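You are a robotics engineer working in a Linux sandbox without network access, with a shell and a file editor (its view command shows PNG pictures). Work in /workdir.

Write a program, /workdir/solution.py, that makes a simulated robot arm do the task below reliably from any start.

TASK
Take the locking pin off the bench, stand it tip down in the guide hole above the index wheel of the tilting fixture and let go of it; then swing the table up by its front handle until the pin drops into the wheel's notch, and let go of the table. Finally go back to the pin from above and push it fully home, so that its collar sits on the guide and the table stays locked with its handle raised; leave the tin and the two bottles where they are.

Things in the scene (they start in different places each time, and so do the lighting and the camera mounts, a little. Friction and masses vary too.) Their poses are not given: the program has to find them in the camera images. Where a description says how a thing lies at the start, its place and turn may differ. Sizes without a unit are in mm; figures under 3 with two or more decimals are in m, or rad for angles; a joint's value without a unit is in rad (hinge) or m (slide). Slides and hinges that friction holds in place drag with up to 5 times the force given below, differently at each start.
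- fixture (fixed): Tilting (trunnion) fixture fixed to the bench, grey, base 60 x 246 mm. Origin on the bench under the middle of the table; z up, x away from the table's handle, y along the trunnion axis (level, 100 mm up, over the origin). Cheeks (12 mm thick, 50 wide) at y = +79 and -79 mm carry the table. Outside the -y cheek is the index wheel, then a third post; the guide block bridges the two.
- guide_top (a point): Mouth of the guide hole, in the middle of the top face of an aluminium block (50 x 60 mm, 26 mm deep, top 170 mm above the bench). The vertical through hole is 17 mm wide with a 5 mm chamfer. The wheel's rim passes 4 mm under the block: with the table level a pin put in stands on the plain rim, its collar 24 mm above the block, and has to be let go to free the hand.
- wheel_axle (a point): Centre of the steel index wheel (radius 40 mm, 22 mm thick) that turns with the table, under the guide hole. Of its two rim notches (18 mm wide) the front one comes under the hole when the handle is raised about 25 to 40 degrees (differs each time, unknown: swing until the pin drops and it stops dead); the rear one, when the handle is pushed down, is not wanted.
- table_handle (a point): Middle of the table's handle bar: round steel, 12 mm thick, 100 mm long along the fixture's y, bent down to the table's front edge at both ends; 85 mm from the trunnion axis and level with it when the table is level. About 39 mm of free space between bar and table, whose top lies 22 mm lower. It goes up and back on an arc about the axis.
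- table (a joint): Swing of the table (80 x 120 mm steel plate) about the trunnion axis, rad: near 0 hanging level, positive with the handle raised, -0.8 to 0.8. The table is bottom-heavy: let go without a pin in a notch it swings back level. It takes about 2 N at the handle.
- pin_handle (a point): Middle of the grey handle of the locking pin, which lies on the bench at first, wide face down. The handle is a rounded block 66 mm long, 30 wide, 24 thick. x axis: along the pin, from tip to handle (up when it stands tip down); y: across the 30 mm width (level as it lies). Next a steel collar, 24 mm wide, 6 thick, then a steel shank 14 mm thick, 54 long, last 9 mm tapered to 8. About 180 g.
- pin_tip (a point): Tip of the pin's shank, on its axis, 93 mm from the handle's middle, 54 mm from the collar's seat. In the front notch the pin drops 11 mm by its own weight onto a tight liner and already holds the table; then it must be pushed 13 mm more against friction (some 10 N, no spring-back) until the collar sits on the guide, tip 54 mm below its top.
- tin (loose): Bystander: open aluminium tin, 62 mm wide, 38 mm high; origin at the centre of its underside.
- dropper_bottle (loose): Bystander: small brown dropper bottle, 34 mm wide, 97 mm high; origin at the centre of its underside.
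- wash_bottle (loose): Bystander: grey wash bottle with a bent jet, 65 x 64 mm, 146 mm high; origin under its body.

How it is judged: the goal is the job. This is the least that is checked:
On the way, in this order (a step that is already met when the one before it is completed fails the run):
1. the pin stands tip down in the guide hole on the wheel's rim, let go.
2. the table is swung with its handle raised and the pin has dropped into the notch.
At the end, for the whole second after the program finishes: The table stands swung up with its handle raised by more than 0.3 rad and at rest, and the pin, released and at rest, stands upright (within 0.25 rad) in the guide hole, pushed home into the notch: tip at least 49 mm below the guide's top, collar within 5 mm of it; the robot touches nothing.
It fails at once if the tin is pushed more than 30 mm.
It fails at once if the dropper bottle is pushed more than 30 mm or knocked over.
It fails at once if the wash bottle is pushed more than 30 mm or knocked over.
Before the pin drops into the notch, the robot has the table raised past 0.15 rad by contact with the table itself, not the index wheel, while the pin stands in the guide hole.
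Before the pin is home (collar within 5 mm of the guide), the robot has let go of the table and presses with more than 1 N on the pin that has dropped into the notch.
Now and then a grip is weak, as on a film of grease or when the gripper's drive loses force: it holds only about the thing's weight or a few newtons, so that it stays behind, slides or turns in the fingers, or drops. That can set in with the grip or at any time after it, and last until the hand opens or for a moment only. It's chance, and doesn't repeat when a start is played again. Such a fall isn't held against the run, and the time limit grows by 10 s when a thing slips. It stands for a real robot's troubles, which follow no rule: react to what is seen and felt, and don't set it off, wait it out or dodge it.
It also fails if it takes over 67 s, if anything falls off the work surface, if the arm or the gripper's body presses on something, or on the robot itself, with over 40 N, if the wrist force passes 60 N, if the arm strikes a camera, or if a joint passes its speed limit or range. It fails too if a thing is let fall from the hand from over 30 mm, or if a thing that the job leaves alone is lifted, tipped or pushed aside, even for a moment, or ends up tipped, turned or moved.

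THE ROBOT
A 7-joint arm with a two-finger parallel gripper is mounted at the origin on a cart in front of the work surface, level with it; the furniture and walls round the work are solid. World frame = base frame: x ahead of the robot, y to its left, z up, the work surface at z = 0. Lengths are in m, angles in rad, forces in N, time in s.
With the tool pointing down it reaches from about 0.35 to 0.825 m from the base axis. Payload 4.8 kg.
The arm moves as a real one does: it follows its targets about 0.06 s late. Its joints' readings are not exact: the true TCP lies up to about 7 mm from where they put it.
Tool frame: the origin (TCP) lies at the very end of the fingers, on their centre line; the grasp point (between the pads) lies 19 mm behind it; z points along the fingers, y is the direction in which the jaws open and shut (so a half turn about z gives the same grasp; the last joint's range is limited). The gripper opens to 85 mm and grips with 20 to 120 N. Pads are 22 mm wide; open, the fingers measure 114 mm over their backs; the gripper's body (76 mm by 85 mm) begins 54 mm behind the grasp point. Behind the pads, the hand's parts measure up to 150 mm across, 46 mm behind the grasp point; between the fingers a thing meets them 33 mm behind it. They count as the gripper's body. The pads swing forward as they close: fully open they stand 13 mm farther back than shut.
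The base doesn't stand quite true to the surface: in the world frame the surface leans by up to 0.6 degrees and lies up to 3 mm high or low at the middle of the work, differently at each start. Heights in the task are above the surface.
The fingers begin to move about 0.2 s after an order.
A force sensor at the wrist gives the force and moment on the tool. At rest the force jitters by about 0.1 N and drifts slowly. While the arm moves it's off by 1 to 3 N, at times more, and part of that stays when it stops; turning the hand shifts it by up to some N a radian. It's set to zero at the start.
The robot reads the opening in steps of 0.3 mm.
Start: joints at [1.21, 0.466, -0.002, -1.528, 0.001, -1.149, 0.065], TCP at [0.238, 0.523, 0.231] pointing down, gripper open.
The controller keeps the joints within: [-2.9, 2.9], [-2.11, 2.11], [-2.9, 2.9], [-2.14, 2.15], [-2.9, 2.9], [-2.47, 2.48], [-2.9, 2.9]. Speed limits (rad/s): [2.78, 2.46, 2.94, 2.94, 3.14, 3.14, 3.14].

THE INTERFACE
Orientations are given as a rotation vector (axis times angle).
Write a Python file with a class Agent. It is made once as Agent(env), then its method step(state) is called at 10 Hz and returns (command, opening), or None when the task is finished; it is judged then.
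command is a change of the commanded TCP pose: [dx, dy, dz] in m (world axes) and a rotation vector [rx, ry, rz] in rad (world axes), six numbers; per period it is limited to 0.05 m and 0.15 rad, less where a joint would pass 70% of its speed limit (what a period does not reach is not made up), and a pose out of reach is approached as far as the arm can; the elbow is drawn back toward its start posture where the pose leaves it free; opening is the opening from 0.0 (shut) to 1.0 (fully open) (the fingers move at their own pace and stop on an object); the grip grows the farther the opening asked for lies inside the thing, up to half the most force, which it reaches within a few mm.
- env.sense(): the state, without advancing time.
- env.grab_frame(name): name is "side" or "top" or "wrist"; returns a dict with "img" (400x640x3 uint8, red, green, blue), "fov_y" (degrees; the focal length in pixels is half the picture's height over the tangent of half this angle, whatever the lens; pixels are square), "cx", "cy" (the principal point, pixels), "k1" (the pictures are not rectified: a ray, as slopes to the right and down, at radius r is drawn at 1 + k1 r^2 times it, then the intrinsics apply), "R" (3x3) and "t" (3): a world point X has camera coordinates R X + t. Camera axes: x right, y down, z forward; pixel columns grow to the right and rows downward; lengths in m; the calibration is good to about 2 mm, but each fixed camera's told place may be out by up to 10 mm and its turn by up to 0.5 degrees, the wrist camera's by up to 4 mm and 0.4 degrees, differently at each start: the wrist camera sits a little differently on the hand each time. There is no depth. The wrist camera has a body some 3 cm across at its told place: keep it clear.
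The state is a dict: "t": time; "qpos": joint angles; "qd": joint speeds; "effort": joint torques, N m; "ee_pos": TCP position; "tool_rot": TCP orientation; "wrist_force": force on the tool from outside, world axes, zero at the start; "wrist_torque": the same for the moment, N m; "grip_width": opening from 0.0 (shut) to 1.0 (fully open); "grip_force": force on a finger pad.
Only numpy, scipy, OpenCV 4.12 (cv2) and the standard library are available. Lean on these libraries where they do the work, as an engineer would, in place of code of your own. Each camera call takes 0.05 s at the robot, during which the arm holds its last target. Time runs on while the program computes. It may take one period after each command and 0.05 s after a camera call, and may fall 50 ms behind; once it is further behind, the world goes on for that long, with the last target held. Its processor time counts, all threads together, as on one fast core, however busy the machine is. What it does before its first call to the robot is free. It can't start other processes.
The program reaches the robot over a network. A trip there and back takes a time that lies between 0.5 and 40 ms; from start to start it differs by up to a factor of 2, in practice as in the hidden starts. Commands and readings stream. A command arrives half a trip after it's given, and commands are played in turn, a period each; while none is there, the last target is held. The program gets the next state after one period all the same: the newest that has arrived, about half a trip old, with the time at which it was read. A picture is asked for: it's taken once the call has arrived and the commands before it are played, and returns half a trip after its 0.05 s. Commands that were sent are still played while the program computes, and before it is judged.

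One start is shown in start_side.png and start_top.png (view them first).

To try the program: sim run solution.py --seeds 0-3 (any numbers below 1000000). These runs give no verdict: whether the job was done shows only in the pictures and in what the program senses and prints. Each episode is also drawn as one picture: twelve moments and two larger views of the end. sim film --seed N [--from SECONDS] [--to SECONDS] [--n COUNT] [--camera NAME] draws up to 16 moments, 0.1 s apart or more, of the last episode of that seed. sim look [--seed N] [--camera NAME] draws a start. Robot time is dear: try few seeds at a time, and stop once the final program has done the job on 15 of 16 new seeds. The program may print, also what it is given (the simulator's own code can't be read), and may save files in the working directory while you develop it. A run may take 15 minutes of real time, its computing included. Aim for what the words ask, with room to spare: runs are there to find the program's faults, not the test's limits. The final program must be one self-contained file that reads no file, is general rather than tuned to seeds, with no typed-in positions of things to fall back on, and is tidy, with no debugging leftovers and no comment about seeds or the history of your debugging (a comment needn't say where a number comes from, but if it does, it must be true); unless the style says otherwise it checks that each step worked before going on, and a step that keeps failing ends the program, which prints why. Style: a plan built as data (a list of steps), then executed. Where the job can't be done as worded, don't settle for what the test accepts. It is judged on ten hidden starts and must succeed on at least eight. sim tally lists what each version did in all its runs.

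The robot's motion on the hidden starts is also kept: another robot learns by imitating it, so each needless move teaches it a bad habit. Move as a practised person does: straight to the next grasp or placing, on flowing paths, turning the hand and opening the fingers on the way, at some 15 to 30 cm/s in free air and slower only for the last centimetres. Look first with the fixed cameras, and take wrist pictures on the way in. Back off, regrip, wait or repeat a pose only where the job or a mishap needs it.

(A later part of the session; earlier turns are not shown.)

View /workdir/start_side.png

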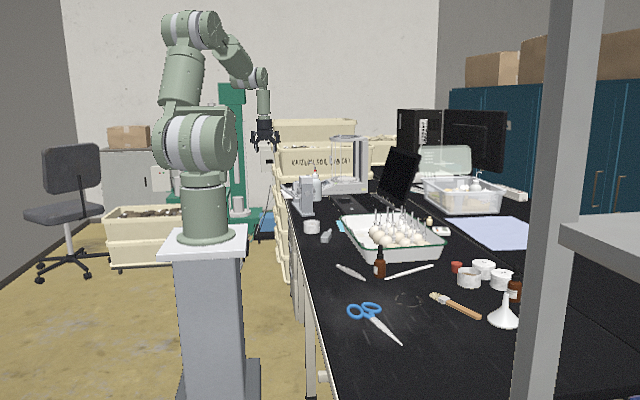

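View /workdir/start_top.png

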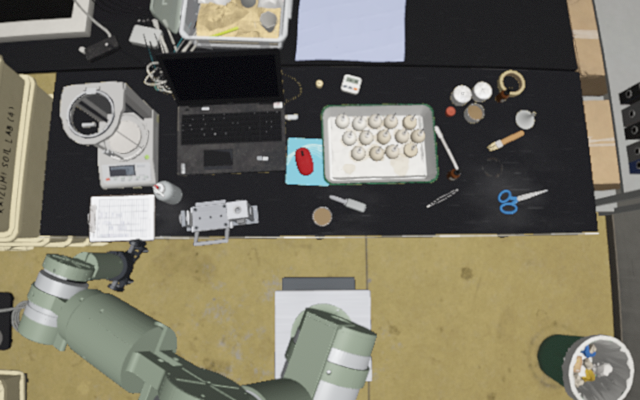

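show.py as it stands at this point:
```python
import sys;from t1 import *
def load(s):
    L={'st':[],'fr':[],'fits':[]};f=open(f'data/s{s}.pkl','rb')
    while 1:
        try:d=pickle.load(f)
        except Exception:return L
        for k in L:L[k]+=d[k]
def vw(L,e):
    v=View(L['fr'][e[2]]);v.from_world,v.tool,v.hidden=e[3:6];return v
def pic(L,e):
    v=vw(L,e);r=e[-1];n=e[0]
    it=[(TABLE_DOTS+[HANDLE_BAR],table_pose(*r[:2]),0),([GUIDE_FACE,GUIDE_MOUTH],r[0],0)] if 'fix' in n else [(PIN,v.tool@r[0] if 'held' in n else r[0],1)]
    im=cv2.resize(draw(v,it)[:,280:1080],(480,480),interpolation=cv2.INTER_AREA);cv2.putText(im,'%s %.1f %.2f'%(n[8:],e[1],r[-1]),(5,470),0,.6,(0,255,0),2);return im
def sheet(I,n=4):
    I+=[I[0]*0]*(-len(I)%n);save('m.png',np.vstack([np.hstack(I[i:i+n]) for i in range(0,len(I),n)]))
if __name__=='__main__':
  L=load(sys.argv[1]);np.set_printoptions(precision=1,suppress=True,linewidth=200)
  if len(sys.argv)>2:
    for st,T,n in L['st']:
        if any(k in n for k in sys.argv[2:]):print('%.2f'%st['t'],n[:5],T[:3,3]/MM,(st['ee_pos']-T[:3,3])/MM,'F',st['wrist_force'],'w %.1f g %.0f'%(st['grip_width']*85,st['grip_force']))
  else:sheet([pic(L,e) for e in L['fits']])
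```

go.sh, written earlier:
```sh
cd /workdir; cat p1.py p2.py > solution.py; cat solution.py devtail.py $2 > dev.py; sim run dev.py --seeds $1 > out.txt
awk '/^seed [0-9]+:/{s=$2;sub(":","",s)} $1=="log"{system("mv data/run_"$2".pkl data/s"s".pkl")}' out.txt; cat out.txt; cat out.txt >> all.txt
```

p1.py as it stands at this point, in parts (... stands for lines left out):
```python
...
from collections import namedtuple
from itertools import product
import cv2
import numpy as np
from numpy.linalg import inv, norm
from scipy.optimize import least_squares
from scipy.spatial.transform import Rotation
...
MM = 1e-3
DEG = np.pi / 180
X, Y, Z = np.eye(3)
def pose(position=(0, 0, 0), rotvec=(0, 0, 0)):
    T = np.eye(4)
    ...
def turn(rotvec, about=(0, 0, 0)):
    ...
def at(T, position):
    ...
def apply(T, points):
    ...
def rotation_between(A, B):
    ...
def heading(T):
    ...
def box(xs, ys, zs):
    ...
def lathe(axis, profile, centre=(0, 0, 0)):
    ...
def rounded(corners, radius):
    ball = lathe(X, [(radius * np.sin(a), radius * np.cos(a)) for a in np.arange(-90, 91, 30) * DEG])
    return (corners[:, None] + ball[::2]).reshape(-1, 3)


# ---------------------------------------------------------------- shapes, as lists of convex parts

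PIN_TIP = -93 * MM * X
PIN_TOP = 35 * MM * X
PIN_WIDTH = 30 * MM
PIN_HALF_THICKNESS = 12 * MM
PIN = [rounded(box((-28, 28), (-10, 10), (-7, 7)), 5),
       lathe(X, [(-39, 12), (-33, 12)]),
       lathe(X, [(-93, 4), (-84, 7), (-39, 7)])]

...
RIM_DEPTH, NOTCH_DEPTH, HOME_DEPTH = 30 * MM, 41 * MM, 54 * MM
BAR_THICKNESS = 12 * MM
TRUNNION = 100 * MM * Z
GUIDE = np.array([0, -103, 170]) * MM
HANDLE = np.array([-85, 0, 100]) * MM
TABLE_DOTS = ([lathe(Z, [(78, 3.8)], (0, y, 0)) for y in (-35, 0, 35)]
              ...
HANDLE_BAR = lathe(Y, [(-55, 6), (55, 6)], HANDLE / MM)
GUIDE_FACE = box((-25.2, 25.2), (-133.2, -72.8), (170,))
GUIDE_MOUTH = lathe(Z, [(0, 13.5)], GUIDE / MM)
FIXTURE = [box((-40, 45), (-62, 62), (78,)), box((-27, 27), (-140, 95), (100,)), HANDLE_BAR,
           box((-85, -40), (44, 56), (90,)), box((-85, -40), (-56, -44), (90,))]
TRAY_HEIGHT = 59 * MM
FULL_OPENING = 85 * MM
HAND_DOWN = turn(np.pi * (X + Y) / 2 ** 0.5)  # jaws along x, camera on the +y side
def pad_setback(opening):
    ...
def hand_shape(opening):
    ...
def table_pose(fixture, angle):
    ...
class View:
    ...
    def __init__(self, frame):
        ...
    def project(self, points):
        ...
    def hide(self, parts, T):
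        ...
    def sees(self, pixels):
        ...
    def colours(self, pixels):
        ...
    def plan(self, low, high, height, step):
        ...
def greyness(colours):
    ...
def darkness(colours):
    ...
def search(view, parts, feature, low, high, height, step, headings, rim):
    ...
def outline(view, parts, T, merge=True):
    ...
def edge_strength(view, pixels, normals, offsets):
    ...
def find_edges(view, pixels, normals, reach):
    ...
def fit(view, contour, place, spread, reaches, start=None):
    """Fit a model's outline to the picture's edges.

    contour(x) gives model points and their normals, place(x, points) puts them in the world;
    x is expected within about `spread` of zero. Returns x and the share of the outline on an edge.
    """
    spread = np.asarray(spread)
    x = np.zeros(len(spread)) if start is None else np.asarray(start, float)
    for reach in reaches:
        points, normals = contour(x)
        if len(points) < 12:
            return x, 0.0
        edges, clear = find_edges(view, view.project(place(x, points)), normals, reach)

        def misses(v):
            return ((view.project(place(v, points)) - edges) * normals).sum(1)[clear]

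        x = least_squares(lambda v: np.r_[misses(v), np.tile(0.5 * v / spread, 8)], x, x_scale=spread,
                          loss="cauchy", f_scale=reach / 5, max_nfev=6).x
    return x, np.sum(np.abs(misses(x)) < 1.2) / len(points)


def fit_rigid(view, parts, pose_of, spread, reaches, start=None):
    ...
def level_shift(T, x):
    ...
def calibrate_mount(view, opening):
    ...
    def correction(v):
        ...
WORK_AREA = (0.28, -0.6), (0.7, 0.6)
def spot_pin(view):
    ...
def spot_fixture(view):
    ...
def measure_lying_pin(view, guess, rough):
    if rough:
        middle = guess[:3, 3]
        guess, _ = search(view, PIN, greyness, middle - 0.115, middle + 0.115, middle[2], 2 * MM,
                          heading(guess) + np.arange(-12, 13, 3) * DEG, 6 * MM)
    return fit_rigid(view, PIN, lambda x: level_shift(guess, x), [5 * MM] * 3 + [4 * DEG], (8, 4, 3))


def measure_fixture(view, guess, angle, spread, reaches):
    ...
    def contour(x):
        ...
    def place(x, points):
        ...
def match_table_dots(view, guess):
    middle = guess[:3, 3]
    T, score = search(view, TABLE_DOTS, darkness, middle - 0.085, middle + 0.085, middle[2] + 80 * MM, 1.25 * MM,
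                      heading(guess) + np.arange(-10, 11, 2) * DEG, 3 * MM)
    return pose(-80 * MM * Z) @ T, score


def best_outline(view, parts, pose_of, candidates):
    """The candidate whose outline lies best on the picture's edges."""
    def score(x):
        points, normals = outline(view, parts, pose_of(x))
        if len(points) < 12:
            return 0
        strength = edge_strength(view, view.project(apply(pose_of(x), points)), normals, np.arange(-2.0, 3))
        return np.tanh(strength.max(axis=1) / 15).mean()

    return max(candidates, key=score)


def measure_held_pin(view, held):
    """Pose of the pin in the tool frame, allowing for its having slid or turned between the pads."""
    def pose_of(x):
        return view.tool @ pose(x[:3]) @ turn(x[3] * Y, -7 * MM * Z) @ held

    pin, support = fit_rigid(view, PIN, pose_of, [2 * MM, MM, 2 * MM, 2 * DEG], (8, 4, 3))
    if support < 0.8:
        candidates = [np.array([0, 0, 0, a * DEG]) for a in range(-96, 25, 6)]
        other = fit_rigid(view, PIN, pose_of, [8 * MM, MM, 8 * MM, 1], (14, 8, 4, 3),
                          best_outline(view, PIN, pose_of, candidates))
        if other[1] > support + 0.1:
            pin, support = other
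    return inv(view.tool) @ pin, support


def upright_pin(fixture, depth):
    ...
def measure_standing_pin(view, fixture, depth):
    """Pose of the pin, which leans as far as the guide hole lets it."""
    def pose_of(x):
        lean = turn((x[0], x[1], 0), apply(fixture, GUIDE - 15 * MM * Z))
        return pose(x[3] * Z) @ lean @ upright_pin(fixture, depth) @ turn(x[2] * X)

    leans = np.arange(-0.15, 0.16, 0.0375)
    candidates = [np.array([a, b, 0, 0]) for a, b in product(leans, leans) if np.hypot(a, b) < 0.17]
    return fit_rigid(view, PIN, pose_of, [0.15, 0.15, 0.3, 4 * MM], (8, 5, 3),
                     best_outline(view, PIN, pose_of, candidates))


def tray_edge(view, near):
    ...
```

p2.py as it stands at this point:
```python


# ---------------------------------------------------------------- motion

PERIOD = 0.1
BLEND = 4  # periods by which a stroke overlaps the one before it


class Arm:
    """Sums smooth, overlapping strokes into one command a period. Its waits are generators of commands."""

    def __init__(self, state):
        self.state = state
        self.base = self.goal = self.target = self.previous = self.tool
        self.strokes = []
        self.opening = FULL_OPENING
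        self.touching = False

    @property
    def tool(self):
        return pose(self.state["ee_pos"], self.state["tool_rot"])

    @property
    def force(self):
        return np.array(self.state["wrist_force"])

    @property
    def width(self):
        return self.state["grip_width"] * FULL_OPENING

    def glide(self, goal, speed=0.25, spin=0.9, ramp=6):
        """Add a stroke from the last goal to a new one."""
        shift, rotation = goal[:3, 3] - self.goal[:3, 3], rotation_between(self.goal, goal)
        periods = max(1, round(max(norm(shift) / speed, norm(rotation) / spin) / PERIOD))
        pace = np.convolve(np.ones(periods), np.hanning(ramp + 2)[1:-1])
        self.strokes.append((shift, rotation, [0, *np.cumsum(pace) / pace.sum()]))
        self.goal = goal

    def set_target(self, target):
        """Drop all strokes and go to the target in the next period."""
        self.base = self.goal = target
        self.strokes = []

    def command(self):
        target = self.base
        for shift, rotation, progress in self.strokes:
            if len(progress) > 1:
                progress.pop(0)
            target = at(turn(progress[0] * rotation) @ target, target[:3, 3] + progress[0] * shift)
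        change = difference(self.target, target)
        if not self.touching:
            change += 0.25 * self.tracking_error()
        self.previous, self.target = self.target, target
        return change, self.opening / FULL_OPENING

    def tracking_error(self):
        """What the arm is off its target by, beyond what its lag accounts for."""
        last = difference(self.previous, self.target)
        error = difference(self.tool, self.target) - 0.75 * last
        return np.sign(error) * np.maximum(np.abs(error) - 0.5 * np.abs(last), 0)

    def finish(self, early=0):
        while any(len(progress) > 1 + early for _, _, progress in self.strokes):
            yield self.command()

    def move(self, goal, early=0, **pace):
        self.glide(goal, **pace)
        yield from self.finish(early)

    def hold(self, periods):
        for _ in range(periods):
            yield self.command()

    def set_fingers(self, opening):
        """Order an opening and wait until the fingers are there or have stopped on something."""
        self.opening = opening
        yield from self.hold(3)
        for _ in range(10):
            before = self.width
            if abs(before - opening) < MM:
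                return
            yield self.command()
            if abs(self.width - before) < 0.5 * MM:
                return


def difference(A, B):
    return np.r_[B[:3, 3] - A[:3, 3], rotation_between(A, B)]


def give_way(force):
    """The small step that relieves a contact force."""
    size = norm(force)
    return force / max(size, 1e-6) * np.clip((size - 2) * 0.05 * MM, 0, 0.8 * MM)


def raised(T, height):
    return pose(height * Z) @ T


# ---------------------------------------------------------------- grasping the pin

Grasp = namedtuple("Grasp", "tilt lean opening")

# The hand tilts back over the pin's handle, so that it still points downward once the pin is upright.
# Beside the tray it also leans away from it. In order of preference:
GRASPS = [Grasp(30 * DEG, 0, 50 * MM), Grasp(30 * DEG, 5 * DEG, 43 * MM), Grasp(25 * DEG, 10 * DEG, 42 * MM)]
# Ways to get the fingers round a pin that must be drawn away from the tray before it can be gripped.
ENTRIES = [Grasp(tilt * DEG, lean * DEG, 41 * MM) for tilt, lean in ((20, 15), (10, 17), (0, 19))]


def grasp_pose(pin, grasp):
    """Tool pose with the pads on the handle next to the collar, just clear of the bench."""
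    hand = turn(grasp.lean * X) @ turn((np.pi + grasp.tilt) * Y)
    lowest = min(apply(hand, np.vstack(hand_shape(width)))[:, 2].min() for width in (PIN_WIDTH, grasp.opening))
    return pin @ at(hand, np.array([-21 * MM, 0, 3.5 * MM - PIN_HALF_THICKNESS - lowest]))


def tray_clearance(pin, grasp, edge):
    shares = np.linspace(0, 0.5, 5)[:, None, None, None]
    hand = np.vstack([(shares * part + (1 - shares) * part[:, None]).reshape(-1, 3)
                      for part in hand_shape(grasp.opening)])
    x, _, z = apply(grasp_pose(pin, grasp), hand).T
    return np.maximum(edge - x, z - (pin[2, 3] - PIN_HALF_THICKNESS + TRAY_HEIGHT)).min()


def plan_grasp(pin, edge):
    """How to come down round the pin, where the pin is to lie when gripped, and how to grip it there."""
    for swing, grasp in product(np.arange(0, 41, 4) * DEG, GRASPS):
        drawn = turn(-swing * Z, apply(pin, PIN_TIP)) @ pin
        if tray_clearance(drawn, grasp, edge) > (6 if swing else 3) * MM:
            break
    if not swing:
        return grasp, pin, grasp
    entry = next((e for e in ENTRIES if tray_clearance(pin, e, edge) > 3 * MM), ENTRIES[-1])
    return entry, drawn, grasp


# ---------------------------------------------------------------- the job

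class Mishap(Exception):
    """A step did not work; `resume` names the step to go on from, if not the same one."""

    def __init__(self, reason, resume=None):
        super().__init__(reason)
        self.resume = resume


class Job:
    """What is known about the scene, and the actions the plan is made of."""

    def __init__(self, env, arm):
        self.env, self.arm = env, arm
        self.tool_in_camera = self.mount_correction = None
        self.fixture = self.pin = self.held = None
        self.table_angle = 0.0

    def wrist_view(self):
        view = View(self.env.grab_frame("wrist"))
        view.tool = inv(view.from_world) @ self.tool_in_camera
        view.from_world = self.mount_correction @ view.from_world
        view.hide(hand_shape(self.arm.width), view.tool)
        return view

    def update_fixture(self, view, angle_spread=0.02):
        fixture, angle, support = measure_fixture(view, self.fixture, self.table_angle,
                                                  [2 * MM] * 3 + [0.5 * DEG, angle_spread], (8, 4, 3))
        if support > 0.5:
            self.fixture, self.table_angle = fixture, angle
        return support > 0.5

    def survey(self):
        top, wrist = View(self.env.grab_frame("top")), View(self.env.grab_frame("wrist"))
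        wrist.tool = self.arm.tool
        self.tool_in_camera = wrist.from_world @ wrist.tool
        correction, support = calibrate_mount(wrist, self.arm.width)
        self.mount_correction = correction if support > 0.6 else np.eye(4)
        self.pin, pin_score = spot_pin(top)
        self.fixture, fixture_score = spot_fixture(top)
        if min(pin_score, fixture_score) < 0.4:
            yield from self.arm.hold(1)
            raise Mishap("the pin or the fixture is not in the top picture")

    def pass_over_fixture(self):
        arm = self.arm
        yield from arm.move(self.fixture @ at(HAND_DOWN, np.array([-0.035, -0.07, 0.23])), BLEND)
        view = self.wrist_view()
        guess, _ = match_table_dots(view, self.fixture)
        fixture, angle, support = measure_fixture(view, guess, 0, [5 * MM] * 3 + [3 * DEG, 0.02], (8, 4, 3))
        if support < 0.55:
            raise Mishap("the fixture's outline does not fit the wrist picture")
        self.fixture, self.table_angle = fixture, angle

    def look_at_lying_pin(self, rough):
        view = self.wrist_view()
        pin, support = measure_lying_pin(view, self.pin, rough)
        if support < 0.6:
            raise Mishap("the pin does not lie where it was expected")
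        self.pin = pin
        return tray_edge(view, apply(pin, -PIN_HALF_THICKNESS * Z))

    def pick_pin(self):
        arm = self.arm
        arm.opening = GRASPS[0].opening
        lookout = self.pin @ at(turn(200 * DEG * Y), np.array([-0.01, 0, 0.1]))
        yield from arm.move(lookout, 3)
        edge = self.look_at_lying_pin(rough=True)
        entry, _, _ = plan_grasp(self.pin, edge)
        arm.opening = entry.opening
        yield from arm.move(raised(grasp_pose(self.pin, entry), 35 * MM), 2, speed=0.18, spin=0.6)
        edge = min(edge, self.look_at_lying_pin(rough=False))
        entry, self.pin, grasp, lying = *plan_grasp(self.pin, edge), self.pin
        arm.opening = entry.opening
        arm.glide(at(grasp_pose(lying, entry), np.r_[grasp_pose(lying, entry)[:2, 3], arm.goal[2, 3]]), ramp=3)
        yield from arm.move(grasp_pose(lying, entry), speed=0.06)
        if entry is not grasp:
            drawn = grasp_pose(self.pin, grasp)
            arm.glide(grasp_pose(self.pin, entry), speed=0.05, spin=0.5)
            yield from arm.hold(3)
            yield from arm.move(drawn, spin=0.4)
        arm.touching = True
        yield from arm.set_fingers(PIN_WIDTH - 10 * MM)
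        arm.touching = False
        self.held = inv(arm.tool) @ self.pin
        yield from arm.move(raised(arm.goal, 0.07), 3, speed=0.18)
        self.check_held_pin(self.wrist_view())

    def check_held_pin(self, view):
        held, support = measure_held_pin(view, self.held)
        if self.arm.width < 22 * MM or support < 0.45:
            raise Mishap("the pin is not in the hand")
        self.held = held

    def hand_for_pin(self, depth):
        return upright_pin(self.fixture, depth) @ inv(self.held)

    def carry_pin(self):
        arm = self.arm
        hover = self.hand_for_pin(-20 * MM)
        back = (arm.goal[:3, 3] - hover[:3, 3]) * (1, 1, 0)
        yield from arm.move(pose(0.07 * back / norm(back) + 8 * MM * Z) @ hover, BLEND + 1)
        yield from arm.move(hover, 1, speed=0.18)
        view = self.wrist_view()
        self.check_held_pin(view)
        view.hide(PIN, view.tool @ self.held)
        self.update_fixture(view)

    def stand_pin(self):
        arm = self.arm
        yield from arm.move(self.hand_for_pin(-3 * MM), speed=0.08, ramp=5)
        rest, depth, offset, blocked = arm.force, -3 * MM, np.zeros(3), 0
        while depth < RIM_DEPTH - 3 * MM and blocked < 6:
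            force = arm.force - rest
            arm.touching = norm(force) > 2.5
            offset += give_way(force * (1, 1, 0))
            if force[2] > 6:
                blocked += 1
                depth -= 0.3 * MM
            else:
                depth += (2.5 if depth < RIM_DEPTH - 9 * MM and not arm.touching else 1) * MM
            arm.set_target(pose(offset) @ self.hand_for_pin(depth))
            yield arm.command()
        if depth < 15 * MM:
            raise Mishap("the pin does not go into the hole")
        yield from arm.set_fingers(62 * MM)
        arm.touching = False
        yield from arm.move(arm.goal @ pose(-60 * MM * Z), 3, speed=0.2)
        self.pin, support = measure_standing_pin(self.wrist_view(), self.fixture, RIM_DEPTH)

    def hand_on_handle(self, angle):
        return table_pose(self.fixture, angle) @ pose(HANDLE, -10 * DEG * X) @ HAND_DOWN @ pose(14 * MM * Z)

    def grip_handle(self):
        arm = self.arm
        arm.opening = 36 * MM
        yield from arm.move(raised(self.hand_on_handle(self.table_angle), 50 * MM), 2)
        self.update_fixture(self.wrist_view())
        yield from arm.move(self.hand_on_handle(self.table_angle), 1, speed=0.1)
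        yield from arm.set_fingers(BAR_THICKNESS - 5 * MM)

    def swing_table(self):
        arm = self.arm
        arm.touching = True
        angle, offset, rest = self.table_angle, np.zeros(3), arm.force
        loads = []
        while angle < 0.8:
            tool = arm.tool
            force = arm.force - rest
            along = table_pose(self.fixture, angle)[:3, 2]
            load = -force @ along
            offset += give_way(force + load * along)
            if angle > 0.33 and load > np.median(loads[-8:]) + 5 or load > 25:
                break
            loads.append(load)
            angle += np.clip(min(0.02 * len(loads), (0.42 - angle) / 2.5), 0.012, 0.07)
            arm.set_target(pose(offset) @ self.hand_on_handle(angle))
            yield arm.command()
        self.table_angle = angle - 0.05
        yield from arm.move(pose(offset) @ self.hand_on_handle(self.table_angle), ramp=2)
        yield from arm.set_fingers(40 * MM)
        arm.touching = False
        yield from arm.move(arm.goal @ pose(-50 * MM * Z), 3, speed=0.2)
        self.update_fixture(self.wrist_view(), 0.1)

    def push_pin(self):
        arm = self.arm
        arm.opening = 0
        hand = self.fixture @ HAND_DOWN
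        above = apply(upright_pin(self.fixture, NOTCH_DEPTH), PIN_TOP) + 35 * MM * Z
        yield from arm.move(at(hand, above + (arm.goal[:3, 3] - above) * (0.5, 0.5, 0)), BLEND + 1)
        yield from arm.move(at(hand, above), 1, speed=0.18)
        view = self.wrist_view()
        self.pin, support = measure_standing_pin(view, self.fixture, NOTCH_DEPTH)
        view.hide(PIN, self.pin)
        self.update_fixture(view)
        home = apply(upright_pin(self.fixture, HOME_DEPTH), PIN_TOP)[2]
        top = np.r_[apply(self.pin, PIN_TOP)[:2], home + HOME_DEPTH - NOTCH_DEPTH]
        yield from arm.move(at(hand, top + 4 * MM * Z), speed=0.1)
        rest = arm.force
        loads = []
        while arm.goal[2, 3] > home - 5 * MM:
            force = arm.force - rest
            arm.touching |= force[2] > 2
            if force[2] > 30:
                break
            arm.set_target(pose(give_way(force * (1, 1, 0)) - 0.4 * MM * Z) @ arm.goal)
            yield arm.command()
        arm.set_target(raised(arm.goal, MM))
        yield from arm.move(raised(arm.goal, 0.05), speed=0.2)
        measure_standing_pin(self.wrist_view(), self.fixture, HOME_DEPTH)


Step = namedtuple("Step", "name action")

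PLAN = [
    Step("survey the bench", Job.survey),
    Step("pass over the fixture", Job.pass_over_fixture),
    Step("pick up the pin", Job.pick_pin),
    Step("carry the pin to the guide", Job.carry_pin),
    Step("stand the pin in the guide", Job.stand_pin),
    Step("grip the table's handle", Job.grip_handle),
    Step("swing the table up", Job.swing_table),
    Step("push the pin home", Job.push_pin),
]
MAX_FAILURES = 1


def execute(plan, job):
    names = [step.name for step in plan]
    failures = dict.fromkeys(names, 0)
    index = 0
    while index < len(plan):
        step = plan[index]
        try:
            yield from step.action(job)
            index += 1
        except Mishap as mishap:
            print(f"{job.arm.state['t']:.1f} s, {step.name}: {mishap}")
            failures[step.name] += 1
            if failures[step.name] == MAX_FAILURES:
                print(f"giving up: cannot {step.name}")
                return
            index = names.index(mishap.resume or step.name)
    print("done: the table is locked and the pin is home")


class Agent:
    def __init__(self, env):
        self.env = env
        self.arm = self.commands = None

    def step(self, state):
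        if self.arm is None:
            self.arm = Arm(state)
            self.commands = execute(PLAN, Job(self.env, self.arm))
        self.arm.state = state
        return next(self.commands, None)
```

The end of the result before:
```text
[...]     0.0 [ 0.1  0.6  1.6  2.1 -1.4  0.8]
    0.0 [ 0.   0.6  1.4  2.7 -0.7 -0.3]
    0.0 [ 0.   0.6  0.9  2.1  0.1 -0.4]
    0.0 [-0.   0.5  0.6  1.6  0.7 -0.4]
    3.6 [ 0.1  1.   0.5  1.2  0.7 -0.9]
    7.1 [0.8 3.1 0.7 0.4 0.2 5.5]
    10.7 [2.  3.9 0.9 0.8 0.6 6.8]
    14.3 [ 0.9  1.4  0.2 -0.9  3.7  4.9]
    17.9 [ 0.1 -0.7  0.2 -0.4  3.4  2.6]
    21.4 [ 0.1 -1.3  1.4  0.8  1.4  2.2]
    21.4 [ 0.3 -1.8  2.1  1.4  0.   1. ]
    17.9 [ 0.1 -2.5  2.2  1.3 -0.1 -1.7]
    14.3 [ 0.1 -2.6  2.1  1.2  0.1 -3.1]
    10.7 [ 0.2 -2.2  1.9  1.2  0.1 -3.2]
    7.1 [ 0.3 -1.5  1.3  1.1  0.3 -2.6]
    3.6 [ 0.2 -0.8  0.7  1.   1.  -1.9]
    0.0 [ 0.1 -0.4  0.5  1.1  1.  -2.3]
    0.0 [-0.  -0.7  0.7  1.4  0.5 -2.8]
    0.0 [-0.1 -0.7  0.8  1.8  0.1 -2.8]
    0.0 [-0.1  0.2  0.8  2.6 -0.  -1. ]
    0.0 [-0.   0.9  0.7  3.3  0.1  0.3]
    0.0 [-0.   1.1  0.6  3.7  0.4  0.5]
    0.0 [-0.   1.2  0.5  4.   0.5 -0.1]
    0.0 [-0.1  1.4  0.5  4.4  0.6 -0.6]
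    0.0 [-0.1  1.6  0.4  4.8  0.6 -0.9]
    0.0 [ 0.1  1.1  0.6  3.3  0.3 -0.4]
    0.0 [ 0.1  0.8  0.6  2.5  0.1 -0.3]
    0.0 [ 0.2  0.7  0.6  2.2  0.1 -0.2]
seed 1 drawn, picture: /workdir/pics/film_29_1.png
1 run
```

```bash
cd /workdir; cat > ed.py <<'E'
def rep(f,a,b):
    s=open(f).read();assert s.count(a)==1,(a,s.count(a));open(f,'w').write(s.replace(a,b))
def span(f,a,b,new):
    s=open(f).read();i=s.index(a);j=s.index(b,i);open(f,'w').write(s[:i]+new+s[j:])
E
python3 - <<'E'
from ed import *
span('p1.py',"        x = least_squares(lambda v: np.r_[misses(v), np.tile","    return x, np.sum",'''        for tolerance in (reach, reach / 4):
            weights = 1 / np.hypot(1, misses(x) / tolerance)
            x = x + least_squares(lambda step: np.r_[weights * misses(x + step), 1.5 * (x + step) / spread],
                                  np.zeros_like(x), x_scale=spread, method="lm", ftol=0.05).x
''')
rep('p1.py',"[4 * DEG], (8, 4, 3))","[4 * DEG], (10, 7, 4, 2))")
rep('p1.py',"PIN_TOP = 35","PIN_TOP = 34")
rep('p1.py','''    return fit_rigid(view, PIN, pose_of, [0.15, 0.15, 0.3, 4 * MM], (8, 5, 3),
                     best_outline(view, PIN, pose_of, candidates))''','''    parts = PIN[:2] + [lathe(X, [((PIN_TIP[0] + depth) / MM, 7), (-39, 7)])]
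    return fit_rigid(view, parts, pose_of, [0.15, 0.15, 0.3, 4 * MM], (10, 6, 4, 2),
                     best_outline(view, parts[:1], pose_of, candidates))''')
rep('p1.py','def measure_held_pin','''def match_table_angle(view, fixture):
    return best_outline(view, TABLE_DOTS + [HANDLE_BAR], lambda angle: table_pose(fixture, angle),
                        np.arange(-0.3, 0.82, 0.03), merge=False)


def measure_held_pin''')
rep('p1.py',"def best_outline(view, parts, pose_of, candidates):","def best_outline(view, parts, pose_of, candidates, merge=True):")
rep('p1.py',"points, normals = outline(view, parts, pose_of(x))","points, normals = outline(view, parts, pose_of(x), merge)")
rep('p2.py',"self.base = self.goal = self.target = self.previous = self.tool","self.base = self.goal = self.target = self.sent = self.tool\n        self.change = self.correction = np.zeros(6)")
span('p2.py',"            target = at(turn(progress","    def finish",'''            target = displaced(target, progress[0] * stroke)
        if not self.touching:
            # Joint friction holds the arm off its orders by some mm: lean against that.
            stray = difference(self.sent, self.tool) + LAG * self.change
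            friction = np.clip(stray, -FRICTION_STRAY, FRICTION_STRAY)
            self.sent = displaced(self.sent, 0.5 * (stray - friction))  # the rest is motion lost at a limit
            self.correction = 0.3 * self.correction - 0.7 * 0.62 * friction
        order = displaced(target, self.correction)
        self.change = difference(self.sent, order)
        self.target, self.sent = target, order
        return self.change, self.opening / FULL_OPENING

''')
rep('p2.py',"for shift, rotation, progress in self.strokes","for stroke, progress in self.strokes")
rep('p2.py',"(shift, rotation, [0,","(np.r_[shift, rotation], [0,")
rep('p2.py',"for _, _, progress","for _, progress")
rep('p2.py',"BLEND = 4","LAG = 0.75  # periods by which the state trails the orders\nFRICTION_STRAY = np.array([10 * MM] * 3 + [0.04] * 3)\nBLEND = 4")
rep('p2.py',"def give_way",'''def displaced(T, change):
    return at(turn(change[3:]) @ T, T[:3, 3] + change[:3])


def give_way''')
rep('p2.py',"-0.035, -0.07, 0.23","-0.02, -0.09, 0.23")
span('p2.py',"    def hand_on_handle","Step = ",'''    def hand_on_handle(self, angle):
        hand = self.fixture @ turn(-10 * DEG * X) @ HAND_DOWN
        return at(hand, apply(table_pose(self.fixture, angle), HANDLE)) @ pose(18 * MM * Z)

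    def grip_handle(self):
        arm = self.arm
        arm.opening = 34 * MM
        yield from arm.move(raised(self.hand_on_handle(self.table_angle), 50 * MM), 2)
        self.update_fixture(self.wrist_view())
        yield from arm.move(self.hand_on_handle(self.table_angle), 2, speed=0.12)
        yield from arm.set_fingers(BAR_THICKNESS - 1.2 * MM)

    def swing_table(self):
        arm = self.arm
        arm.touching = True
        angle, offset, rest = self.table_angle, np.zeros(3), arm.force
        loads = []
        while angle < 0.9:
            force = arm.force - rest
            along = table_pose(self.fixture, angle)[:3, 2]
            load = -force @ along
            offset += give_way(force + load * along)
            print('sw',round(angle,3),round(load,1),offset/MM)
            if angle > 0.4 and load > np.median(loads[-8:]) + 6 or load > 25:
                break
            loads.append(load)
            angle += np.clip(min(0.012 * len(loads), (0.48 - angle) / 3), 0.016, 0.05)
            arm.set_target(pose(offset) @ self.hand_on_handle(angle))
            yield arm.command()
        arm.glide(pose(offset) @ self.hand_on_handle(angle - 0.03), ramp=3)
        yield from arm.set_fingers(40 * MM)
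        arm.touching = False
        yield from arm.move(arm.goal @ pose(-50 * MM * Z), 3, speed=0.2)
        view = self.wrist_view()
        self.table_angle = match_table_angle(view, self.fixture)
        self.update_fixture(view)

    def push_pin(self):
        arm = self.arm
        arm.opening = 0
        hand = self.fixture @ HAND_DOWN
        above = apply(upright_pin(self.fixture, NOTCH_DEPTH), PIN_TOP) + 35 * MM * Z
        yield from arm.move(at(hand, above + (arm.goal[:3, 3] - above) * (0.5, 0.5, 0)), BLEND + 1)
        yield from arm.move(at(hand, above), 1, speed=0.18)
        view = self.wrist_view()
        self.pin, support = measure_standing_pin(view, self.fixture, NOTCH_DEPTH)
        view.hide(PIN, self.pin)
        self.update_fixture(view)
        home = apply(upright_pin(self.fixture, HOME_DEPTH), PIN_TOP)[2]
        top = np.r_[apply(self.pin, PIN_TOP)[:2], home + HOME_DEPTH - NOTCH_DEPTH]
        yield from arm.move(at(hand, top + 3 * MM * Z), 1, speed=0.1)
        rest = arm.force
        loads = [0]
        while (left := arm.tool[2, 3] - home) > -6 * MM:
            force = arm.force - rest
            arm.touching |= force[2] > 3
            if force[2] > 35 or left < 5 * MM and force[2] > np.median(loads[-6:]) + 6:
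                break
            loads.append(force[2])
            advance = 0.9 * MM if left > 4 * MM else 0.4 * MM
            arm.set_target(pose(give_way(force * (1, 1, 0)) - advance * Z) @ arm.goal)
            yield arm.command()
        print('push', left/MM, np.array(loads), force)
        yield from arm.move(raised(arm.goal, 0.05), speed=0.2)
        measure_standing_pin(self.wrist_view(), self.fixture, HOME_DEPTH)


''')
E
bash go.sh 0-1;  python3 show.py 0; python3 show.py 0 pick swing | tail -n +20;python3 show.py 1 pick | tail -n +25
```

View /workdir/m.png

```text
seed 0: ran (9.09 s, 0.28 s of it while the program computed)
  peaks (forces smoothed over 0.04 s; joint_speed as a share of its limit): {'wrist_N': 5.89, 'joint_speed': 0.3}
  printed:
    log 80235344
      1.8 fixture [387.6 301.    1.3] [99.9 -3.8  0. ] [0.019, 0.864]
      3.7 lying_pin [ 455.  -191.1    8.6] [-24.1 -97.    0. ] [0.993]
      plan_grasp d=37 [20. 15. 41.] [25. 10. 42.] swing 8 clr 4.8
      4.5 lying_pin [ 455.6 -190.7    9.8] [-24.6 -96.9   0. ] [0.979]
      plan_grasp d=36 [20. 15. 41.] [25. 10. 42.] swing 8 clr 3.9
      7.7 held_pin [-18.9   0.9 -10.9] [-89.7  -0.2 -44.2] [0.139]
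    7.7 s, pick up the pin: the pin is not in the hand
    giving up: cannot pick up the pin
seed 1: ran (27.02 s, 0.29 s of it while the program computed)
  peaks (forces smoothed over 0.04 s; joint_speed as a share of its limit): {'wrist_N': 34.16, 'joint_speed': 0.67}
  printed:
    log 80235344
      2.1 fixture [467.2 262.7  -3.9] [95.8 28.7  0. ] [0.023, 0.874]
      4.0 lying_pin [ 411.3 -238.8    2.9] [-52.2 -85.3   0. ] [0.712]
      plan_grasp d=79 [30.  0. 50.] [30.  0. 50.] swing 0 clr 37.2
      4.8 lying_pin [ 412.4 -236.2    7.8] [-52.5 -85.1   0. ] [0.966]
      plan_grasp d=77 [30.  0. 50.] [30.  0. 50.] swing 0 clr 35.3
      7.0 held_pin [-17.2   0.2  -9.6] [-87.9  -0.1 -47.6] [0.991]
      9.8 held_pin [-17.1   0.2  -9.9] [-87.9  -0.1 -47.8] [0.912]
      9.8 fixture [468.3 260.6  -2.5] [95.8 28.6  0. ] [0.023, 0.903]
      13.0 standing_pin [492.5 157.6 231.1] [-6.9 -5.6 99.6] [0.887]
      14.3 fixture [468.7 261.1  -4.9] [96. 28.  0.] [0.072, 0.844]
    sw 0.072 0.0 [0. 0. 0.]
    sw 0.088 1.2 [-0.2 -0.2  0. ]
    sw 0.112 2.8 [-0.3 -0.8  0.1]
    sw 0.148 4.0 [ 0.2 -1.3  0. ]
    sw 0.196 2.5 [ 1.  -1.4 -0.1]
    sw 0.246 1.6 [ 1.7 -1.3 -0.3]
    sw 0.296 3.8 [ 2.4 -1.  -0.6]
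    sw 0.346 3.7 [ 2.8 -0.4 -0.8]
    sw 0.391 4.5 [ 3.1  0.4 -0.9]
    sw 0.42 4.2 [ 3.1  0.9 -1. ]
    sw 0.44 5.0 [ 3.1  1.4 -1.1]
    sw 0.456 4.3 [ 3.1  1.7 -1.1]
    sw 0.472 5.4 [ 3.4  1.9 -1.3]
    sw 0.488 4.7 [ 3.4  1.9 -1.3]
    sw 0.504 4.1 [ 2.9  1.8 -1. ]
    sw 0.52 4.2 [ 2.6  1.7 -0.9]
    sw 0.536 5.1 [ 2.7  1.5 -0.9]
    sw 0.552 5.0 [ 2.7  1.5 -0.9]
    sw 0.568 4.7 [ 2.7  1.5 -0.9]
    sw 0.584 5.0 [ 2.7  1.4 -0.8]
    sw 0.6 1.9 [ 2.6  1.2 -0.8]
    sw 0.616 3.2 [ 2.6  1.2 -0.7]
    sw 0.632 4.6 [ 2.7  1.1 -0.8]
    sw 0.648 4.7 [ 2.7  1.  -0.8]
    sw 0.664 4.6 [ 2.7  1.  -0.8]
    sw 0.68 4.4 [ 2.7  1.  -0.8]
    sw 0.696 5.1 [ 2.8  1.  -0.8]
    sw 0.712 5.1 [ 2.8  0.9 -0.8]
    sw 0.728 4.5 [ 2.8  0.9 -0.8]
    sw 0.744 4.8 [ 2.8  0.8 -0.8]
    sw 0.76 5.9 [ 2.8  0.7 -0.8]
    sw 0.776 6.9 [ 2.8  0.7 -0.8]
    sw 0.792 8.9 [ 2.8  0.6 -0.8]
    sw 0.808 11.6 [ 2.9  0.6 -0.8]
      19.7 fixture [468.4 261.5  -4.4] [96.  27.8  0. ] [0.537, 0.811]
      20.9 standing_pin [506.5 159.7 214.5] [14.2 -4.3 98.9] [0.731]
      20.9 fixture [466.8 263.2  -2.9] [95.7 28.9  0. ] [0.537, 0.94]
    push -1.8525952088410402 [ 0.   0.   4.7  0.7  0.5  0.7  0.4  0.7  0.7  0.8  5.3 11.5 12.  12.2 12.4 12.7 12.9 13.3 13.9 13.9 14.3 14.3 14.9 14.9 15.  15.3 15.8 15.9 16.  15.8 16.1 16.  16.4 20.9] [-3.8  0.8 25.6]
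      25.7 standing_pin [503.7 160.6 204.5] [13.1 -7.4 98.9] [0.805]
    done: the table is locked and the pin is home
seed 0 drawn, picture: /workdir/pics/film_31_0.png
seed 1 drawn, picture: /workdir/pics/film_31_1.png
2 run
3.74 pick  [ 463.6 -178.3  113.1] [-6.9 23.5  8.3] F [-1.1 -1.   1.1] w 49.9 g 0
3.89 pick  [ 464.5 -182.9  107.6] [-4.2 11.4  6.2] F [-1.   0.5  0.6] w 49.9 g 0
3.99 pick  [ 464.1 -182.4   98.8] [-1.4  5.9 12.9] F [-1.5  0.6  1.9] w 49.9 g 0
4.09 pick  [ 463.1 -179.6   85.8] [ 7.8 -3.6 22.1] F [ 0.4 -1.5  2.6] w 41.0 g 0
4.19 pick  [ 462.  -176.4   70.7] [ 9.9 -8.  25.8] F [ 0.8 -2.   2.2] w 41.0 g 0
4.29 pick  [ 461.1 -173.6   57.7] [ 4.8 -5.3 23.3] F [-1.5  0.2  1.4] w 41.0 g 0
4.39 pick  [ 460.5 -171.7   49.2] [ 0.7 -1.6 18. ] F [-2.5  1.5  0.8] w 41.0 g 0
4.49 pick  [ 460.3 -170.8   45. ] [-0.5 -0.2 12. ] F [-1.5  1.3  0.7] w 41.0 g 0
4.64 pick  [ 460.6 -170.4   42.9] [-0.4 -1.9  8.1] F [-0.8  0.1  1.1] w 41.0 g 0
4.74 pick  [ 460.7 -170.4   40. ] [ 2.8 -3.4  8.8] F [-0.8 -0.5  1.6] w 41.0 g 0
4.84 pick  [ 460.7 -170.4   35.7] [ 1.7 -0.7  8.8] F [-1.1 -0.   1.3] w 41.0 g 0
4.94 pick  [ 460.7 -170.4   30.4] [-0.3  1.   8.2] F [-0.6  0.4  1.8] w 41.0 g 0
5.04 pick  [ 460.7 -170.4   24.8] [-1.   1.1  7.5] F [-1.3 -0.2  0.9] w 41.0 g 0
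5.14 pick  [ 460.7 -170.4   19.5] [-0.9  0.8  7.1] F [-2.1 -0.4 -0.1] w 41.0 g 0
5.24 pick  [ 460.7 -170.4   15.1] [-0.7  0.5  6.7] F [-0.9 -0.5  1.4] w 41.0 g 0
5.34 pick  [ 460.7 -170.4   12.3] [-0.3  0.3  5.6] F [-1.1  0.2  1.2] w 41.0 g 0
5.44 pick  [ 460.7 -170.4   11. ] [-0.   0.1  3.7] F [-1.3  0.1  1.4] w 41.0 g 0
5.54 pick  [ 460.7 -170.4   10.7] [0.  0.2 1.7] F [-1.1  0.1  1.3] w 41.0 g 0
5.64 pick  [ 460.5 -170.3   10.7] [0.1 0.2 0.5] F [-1.3  0.1  1.1] w 41.0 g 0
5.74 pick  [ 459.8 -170.1   10.7] [ 0.9 -0.2  0.3] F [-0.9 -0.   1.4] w 41.0 g 0
5.84 pick  [ 458.2 -169.5   10.7] [ 2.2 -0.6 -0.2] F [-0.7 -0.3  1.1] w 41.0 g 0
5.94 pick  [ 455.9 -168.8   10.7] [ 3.  -0.4 -1.4] F [-0.2 -0.1  1.4] w 41.0 g 0
6.04 pick  [ 453.7 -168.    10.6] [ 2.9  0.4 -2. ] F [ 0.1 -0.2  1.9] w 41.0 g 0
6.14 pick  [ 452.1 -167.5   10.4] [ 2.6  1.8 -0.2] F [-1.2  0.3  1.2] w 41.0 g 0
6.24 pick  [ 451.3 -167.3   10.1] [2.9 0.8 2.6] F [ 0.  -0.3  2.2] w 41.0 g 0
6.34 pick  [ 451.2 -167.2    9.7] [-0.3  1.9  4.1] F [-1.1  0.5  1.8] w 41.0 g 0
6.44 pick  [ 451.2 -167.2    9.5] [-0.8  0.8  4.1] F [-1.   0.   1.3] w 41.0 g 0
6.54 pick  [ 451.2 -167.2    9.4] [ 0.6 -0.8  1.8] F [-0.8 -0.9  1.6] w 41.0 g 0
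6.64 pick  [ 451.2 -167.2    9.4] [ 0.5 -0.4 -1.4] F [-0.1 -0.5  1.6] w 41.0 g 0
6.74 pick  [ 451.2 -167.2    9.4] [-0.6  0.6 -3. ] F [ 0.1 -0.5  2.4] w 41.0 g 0
6.84 pick  [ 451.2 -167.2    9.4] [-1.1  0.9 -2.6] F [-0.2  0.   1.7] w 41.0 g 0
6.94 pick  [ 451.2 -167.2    9.4] [-1.1  0.2 -1.9] F [-0.6  0.2  1.8] w 41.0 g 0
7.04 pick  [ 451.2 -167.2    9.4] [-0.8 -0.5 -1. ] F [-0.5  0.7  2.3] w 31.3 g 53
7.14 pick  [ 451.2 -167.2   10.3] [-0.8 -1.3 -1.3] F [-0.6  0.3  0.2] w 31.3 g 53
7.24 pick  [ 451.2 -167.2   14.3] [-0.7 -1.7 -4.9] F [-0.6  0.2 -0.5] w 31.3 g 53
7.34 pick  [ 451.2 -167.2   23.1] [  0.3  -1.  -12. ] F [ 0.3  0.  -0.5] w 31.3 g 53
7.44 pick  [ 451.2 -167.2   36.6] [  0.4   0.  -20.3] F [-0.9  0.9 -1.1] w 31.3 g 53
7.54 pick  [ 451.2 -167.2   52.2] [  0.5   1.  -25.3] F [-0.1  0.8 -1.2] w 31.3 g 53
7.64 pick  [ 451.2 -167.2   65.7] [ -0.4   0.2 -23.1] F [-1.  -0.5 -0.8] w 31.3 g 53
4.49 pick  [ 420.8 -219.4   50.8] [ 1.2  1.3 30.5] F [-0.5  0.2  0.6] w 49.9 g 0
4.59 pick  [ 421.8 -219.9   41.2] [ 0.6  1.1 22.2] F [-0.3 -1.8 -0. ] w 49.9 g 0
4.69 pick  [ 422.6 -219.7   36.6] [-1.9  1.  10.5] F [ 0.1 -2.2 -2.5] w 49.9 g 0
4.85 pick  [ 423.2 -218.7   34.1] [-4.1  0.8  1.2] F [-0.8 -0.7 -1.2] w 49.9 g 0
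4.95 pick  [ 423.4 -218.2   30.9] [-0.4 -0.4  3.8] F [-1.3 -1.5 -1.1] w 49.9 g 0
5.05 pick  [ 423.4 -218.2   26. ] [ 3.7 -1.2  7.8] F [-1.3 -0.9 -1.1] w 49.9 g 0
5.15 pick  [ 423.4 -218.2   20.1] [ 6.6 -3.3 12.2] F [-0.5 -1.1 -0.3] w 49.9 g 0
5.25 pick  [ 423.4 -218.2   14.1] [ 6.4 -4.1 13.4] F [-0.5 -0.7 -1.6] w 49.9 g 0
5.35 pick  [ 423.4 -218.2    9.2] [ 2.7 -1.  10. ] F [-1.1 -2.  -0.7] w 49.9 g 0
5.45 pick  [ 423.4 -218.2    6. ] [-1.5  2.   4.5] F [-0.6 -0.8 -1.6] w 49.9 g 0
5.55 pick  [ 423.4 -218.2    4.6] [-3.3  3.  -0.1] F [-0.4 -1.  -1. ] w 49.9 g 0
5.65 pick  [ 423.4 -218.2    4.3] [-2.8  2.2 -2.1] F [-0.6 -0.9 -1.3] w 49.9 g 0
5.75 pick  [ 423.4 -218.2    4.3] [-2.2  1.6 -2.8] F [-0.8 -0.6 -1.1] w 49.9 g 0
5.85 pick  [ 423.4 -218.2    4.3] [-2.   1.4 -2.5] F [-0.8 -0.9 -1.1] w 49.9 g 0
5.95 pick  [ 423.4 -218.2    4.3] [-1.6  0.8 -1.4] F [-1.2 -0.8 -1.2] w 49.9 g 0
6.05 pick  [ 423.4 -218.2    4.3] [-1.1  0.2 -0.3] F [-0.6 -1.1 -0.8] w 36.7 g 0
6.15 pick  [ 423.4 -218.2    4.3] [-0.8 -0.1  0.4] F [-1.4 -0.3 -2.7] w 28.5 g 59
6.25 pick  [ 423.4 -218.2    5.2] [-0.8 -0.3 -0.7] F [-1.2 -3.8  7.3] w 28.5 g 60
6.35 pick  [ 423.4 -218.2    9.2] [-0.8 -0.2 -4.6] F [-0.7 -1.6 -1. ] w 28.5 g 59
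6.45 pick  [ 423.4 -218.2   17.9] [ -1.    0.1 -12.6] F [-0.7 -0.8 -3.2] w 28.5 g 59
6.55 pick  [ 423.4 -218.2   31.4] [ -1.1  -0.5 -22.2] F [-0.8 -0.4 -3.1] w 28.5 g 59
6.65 pick  [ 423.4 -218.2   47.1] [ -1.2   0.5 -26.9] F [-1.  -1.5 -3.5] w 28.5 g 59
6.75 pick  [ 423.4 -218.2   60.6] [  0.1  -0.  -24.1] F [-0.2 -1.  -2.6] w 28.5 g 59
mv: cannot stat 'data/run_80235344.pkl': No such file or directory
```

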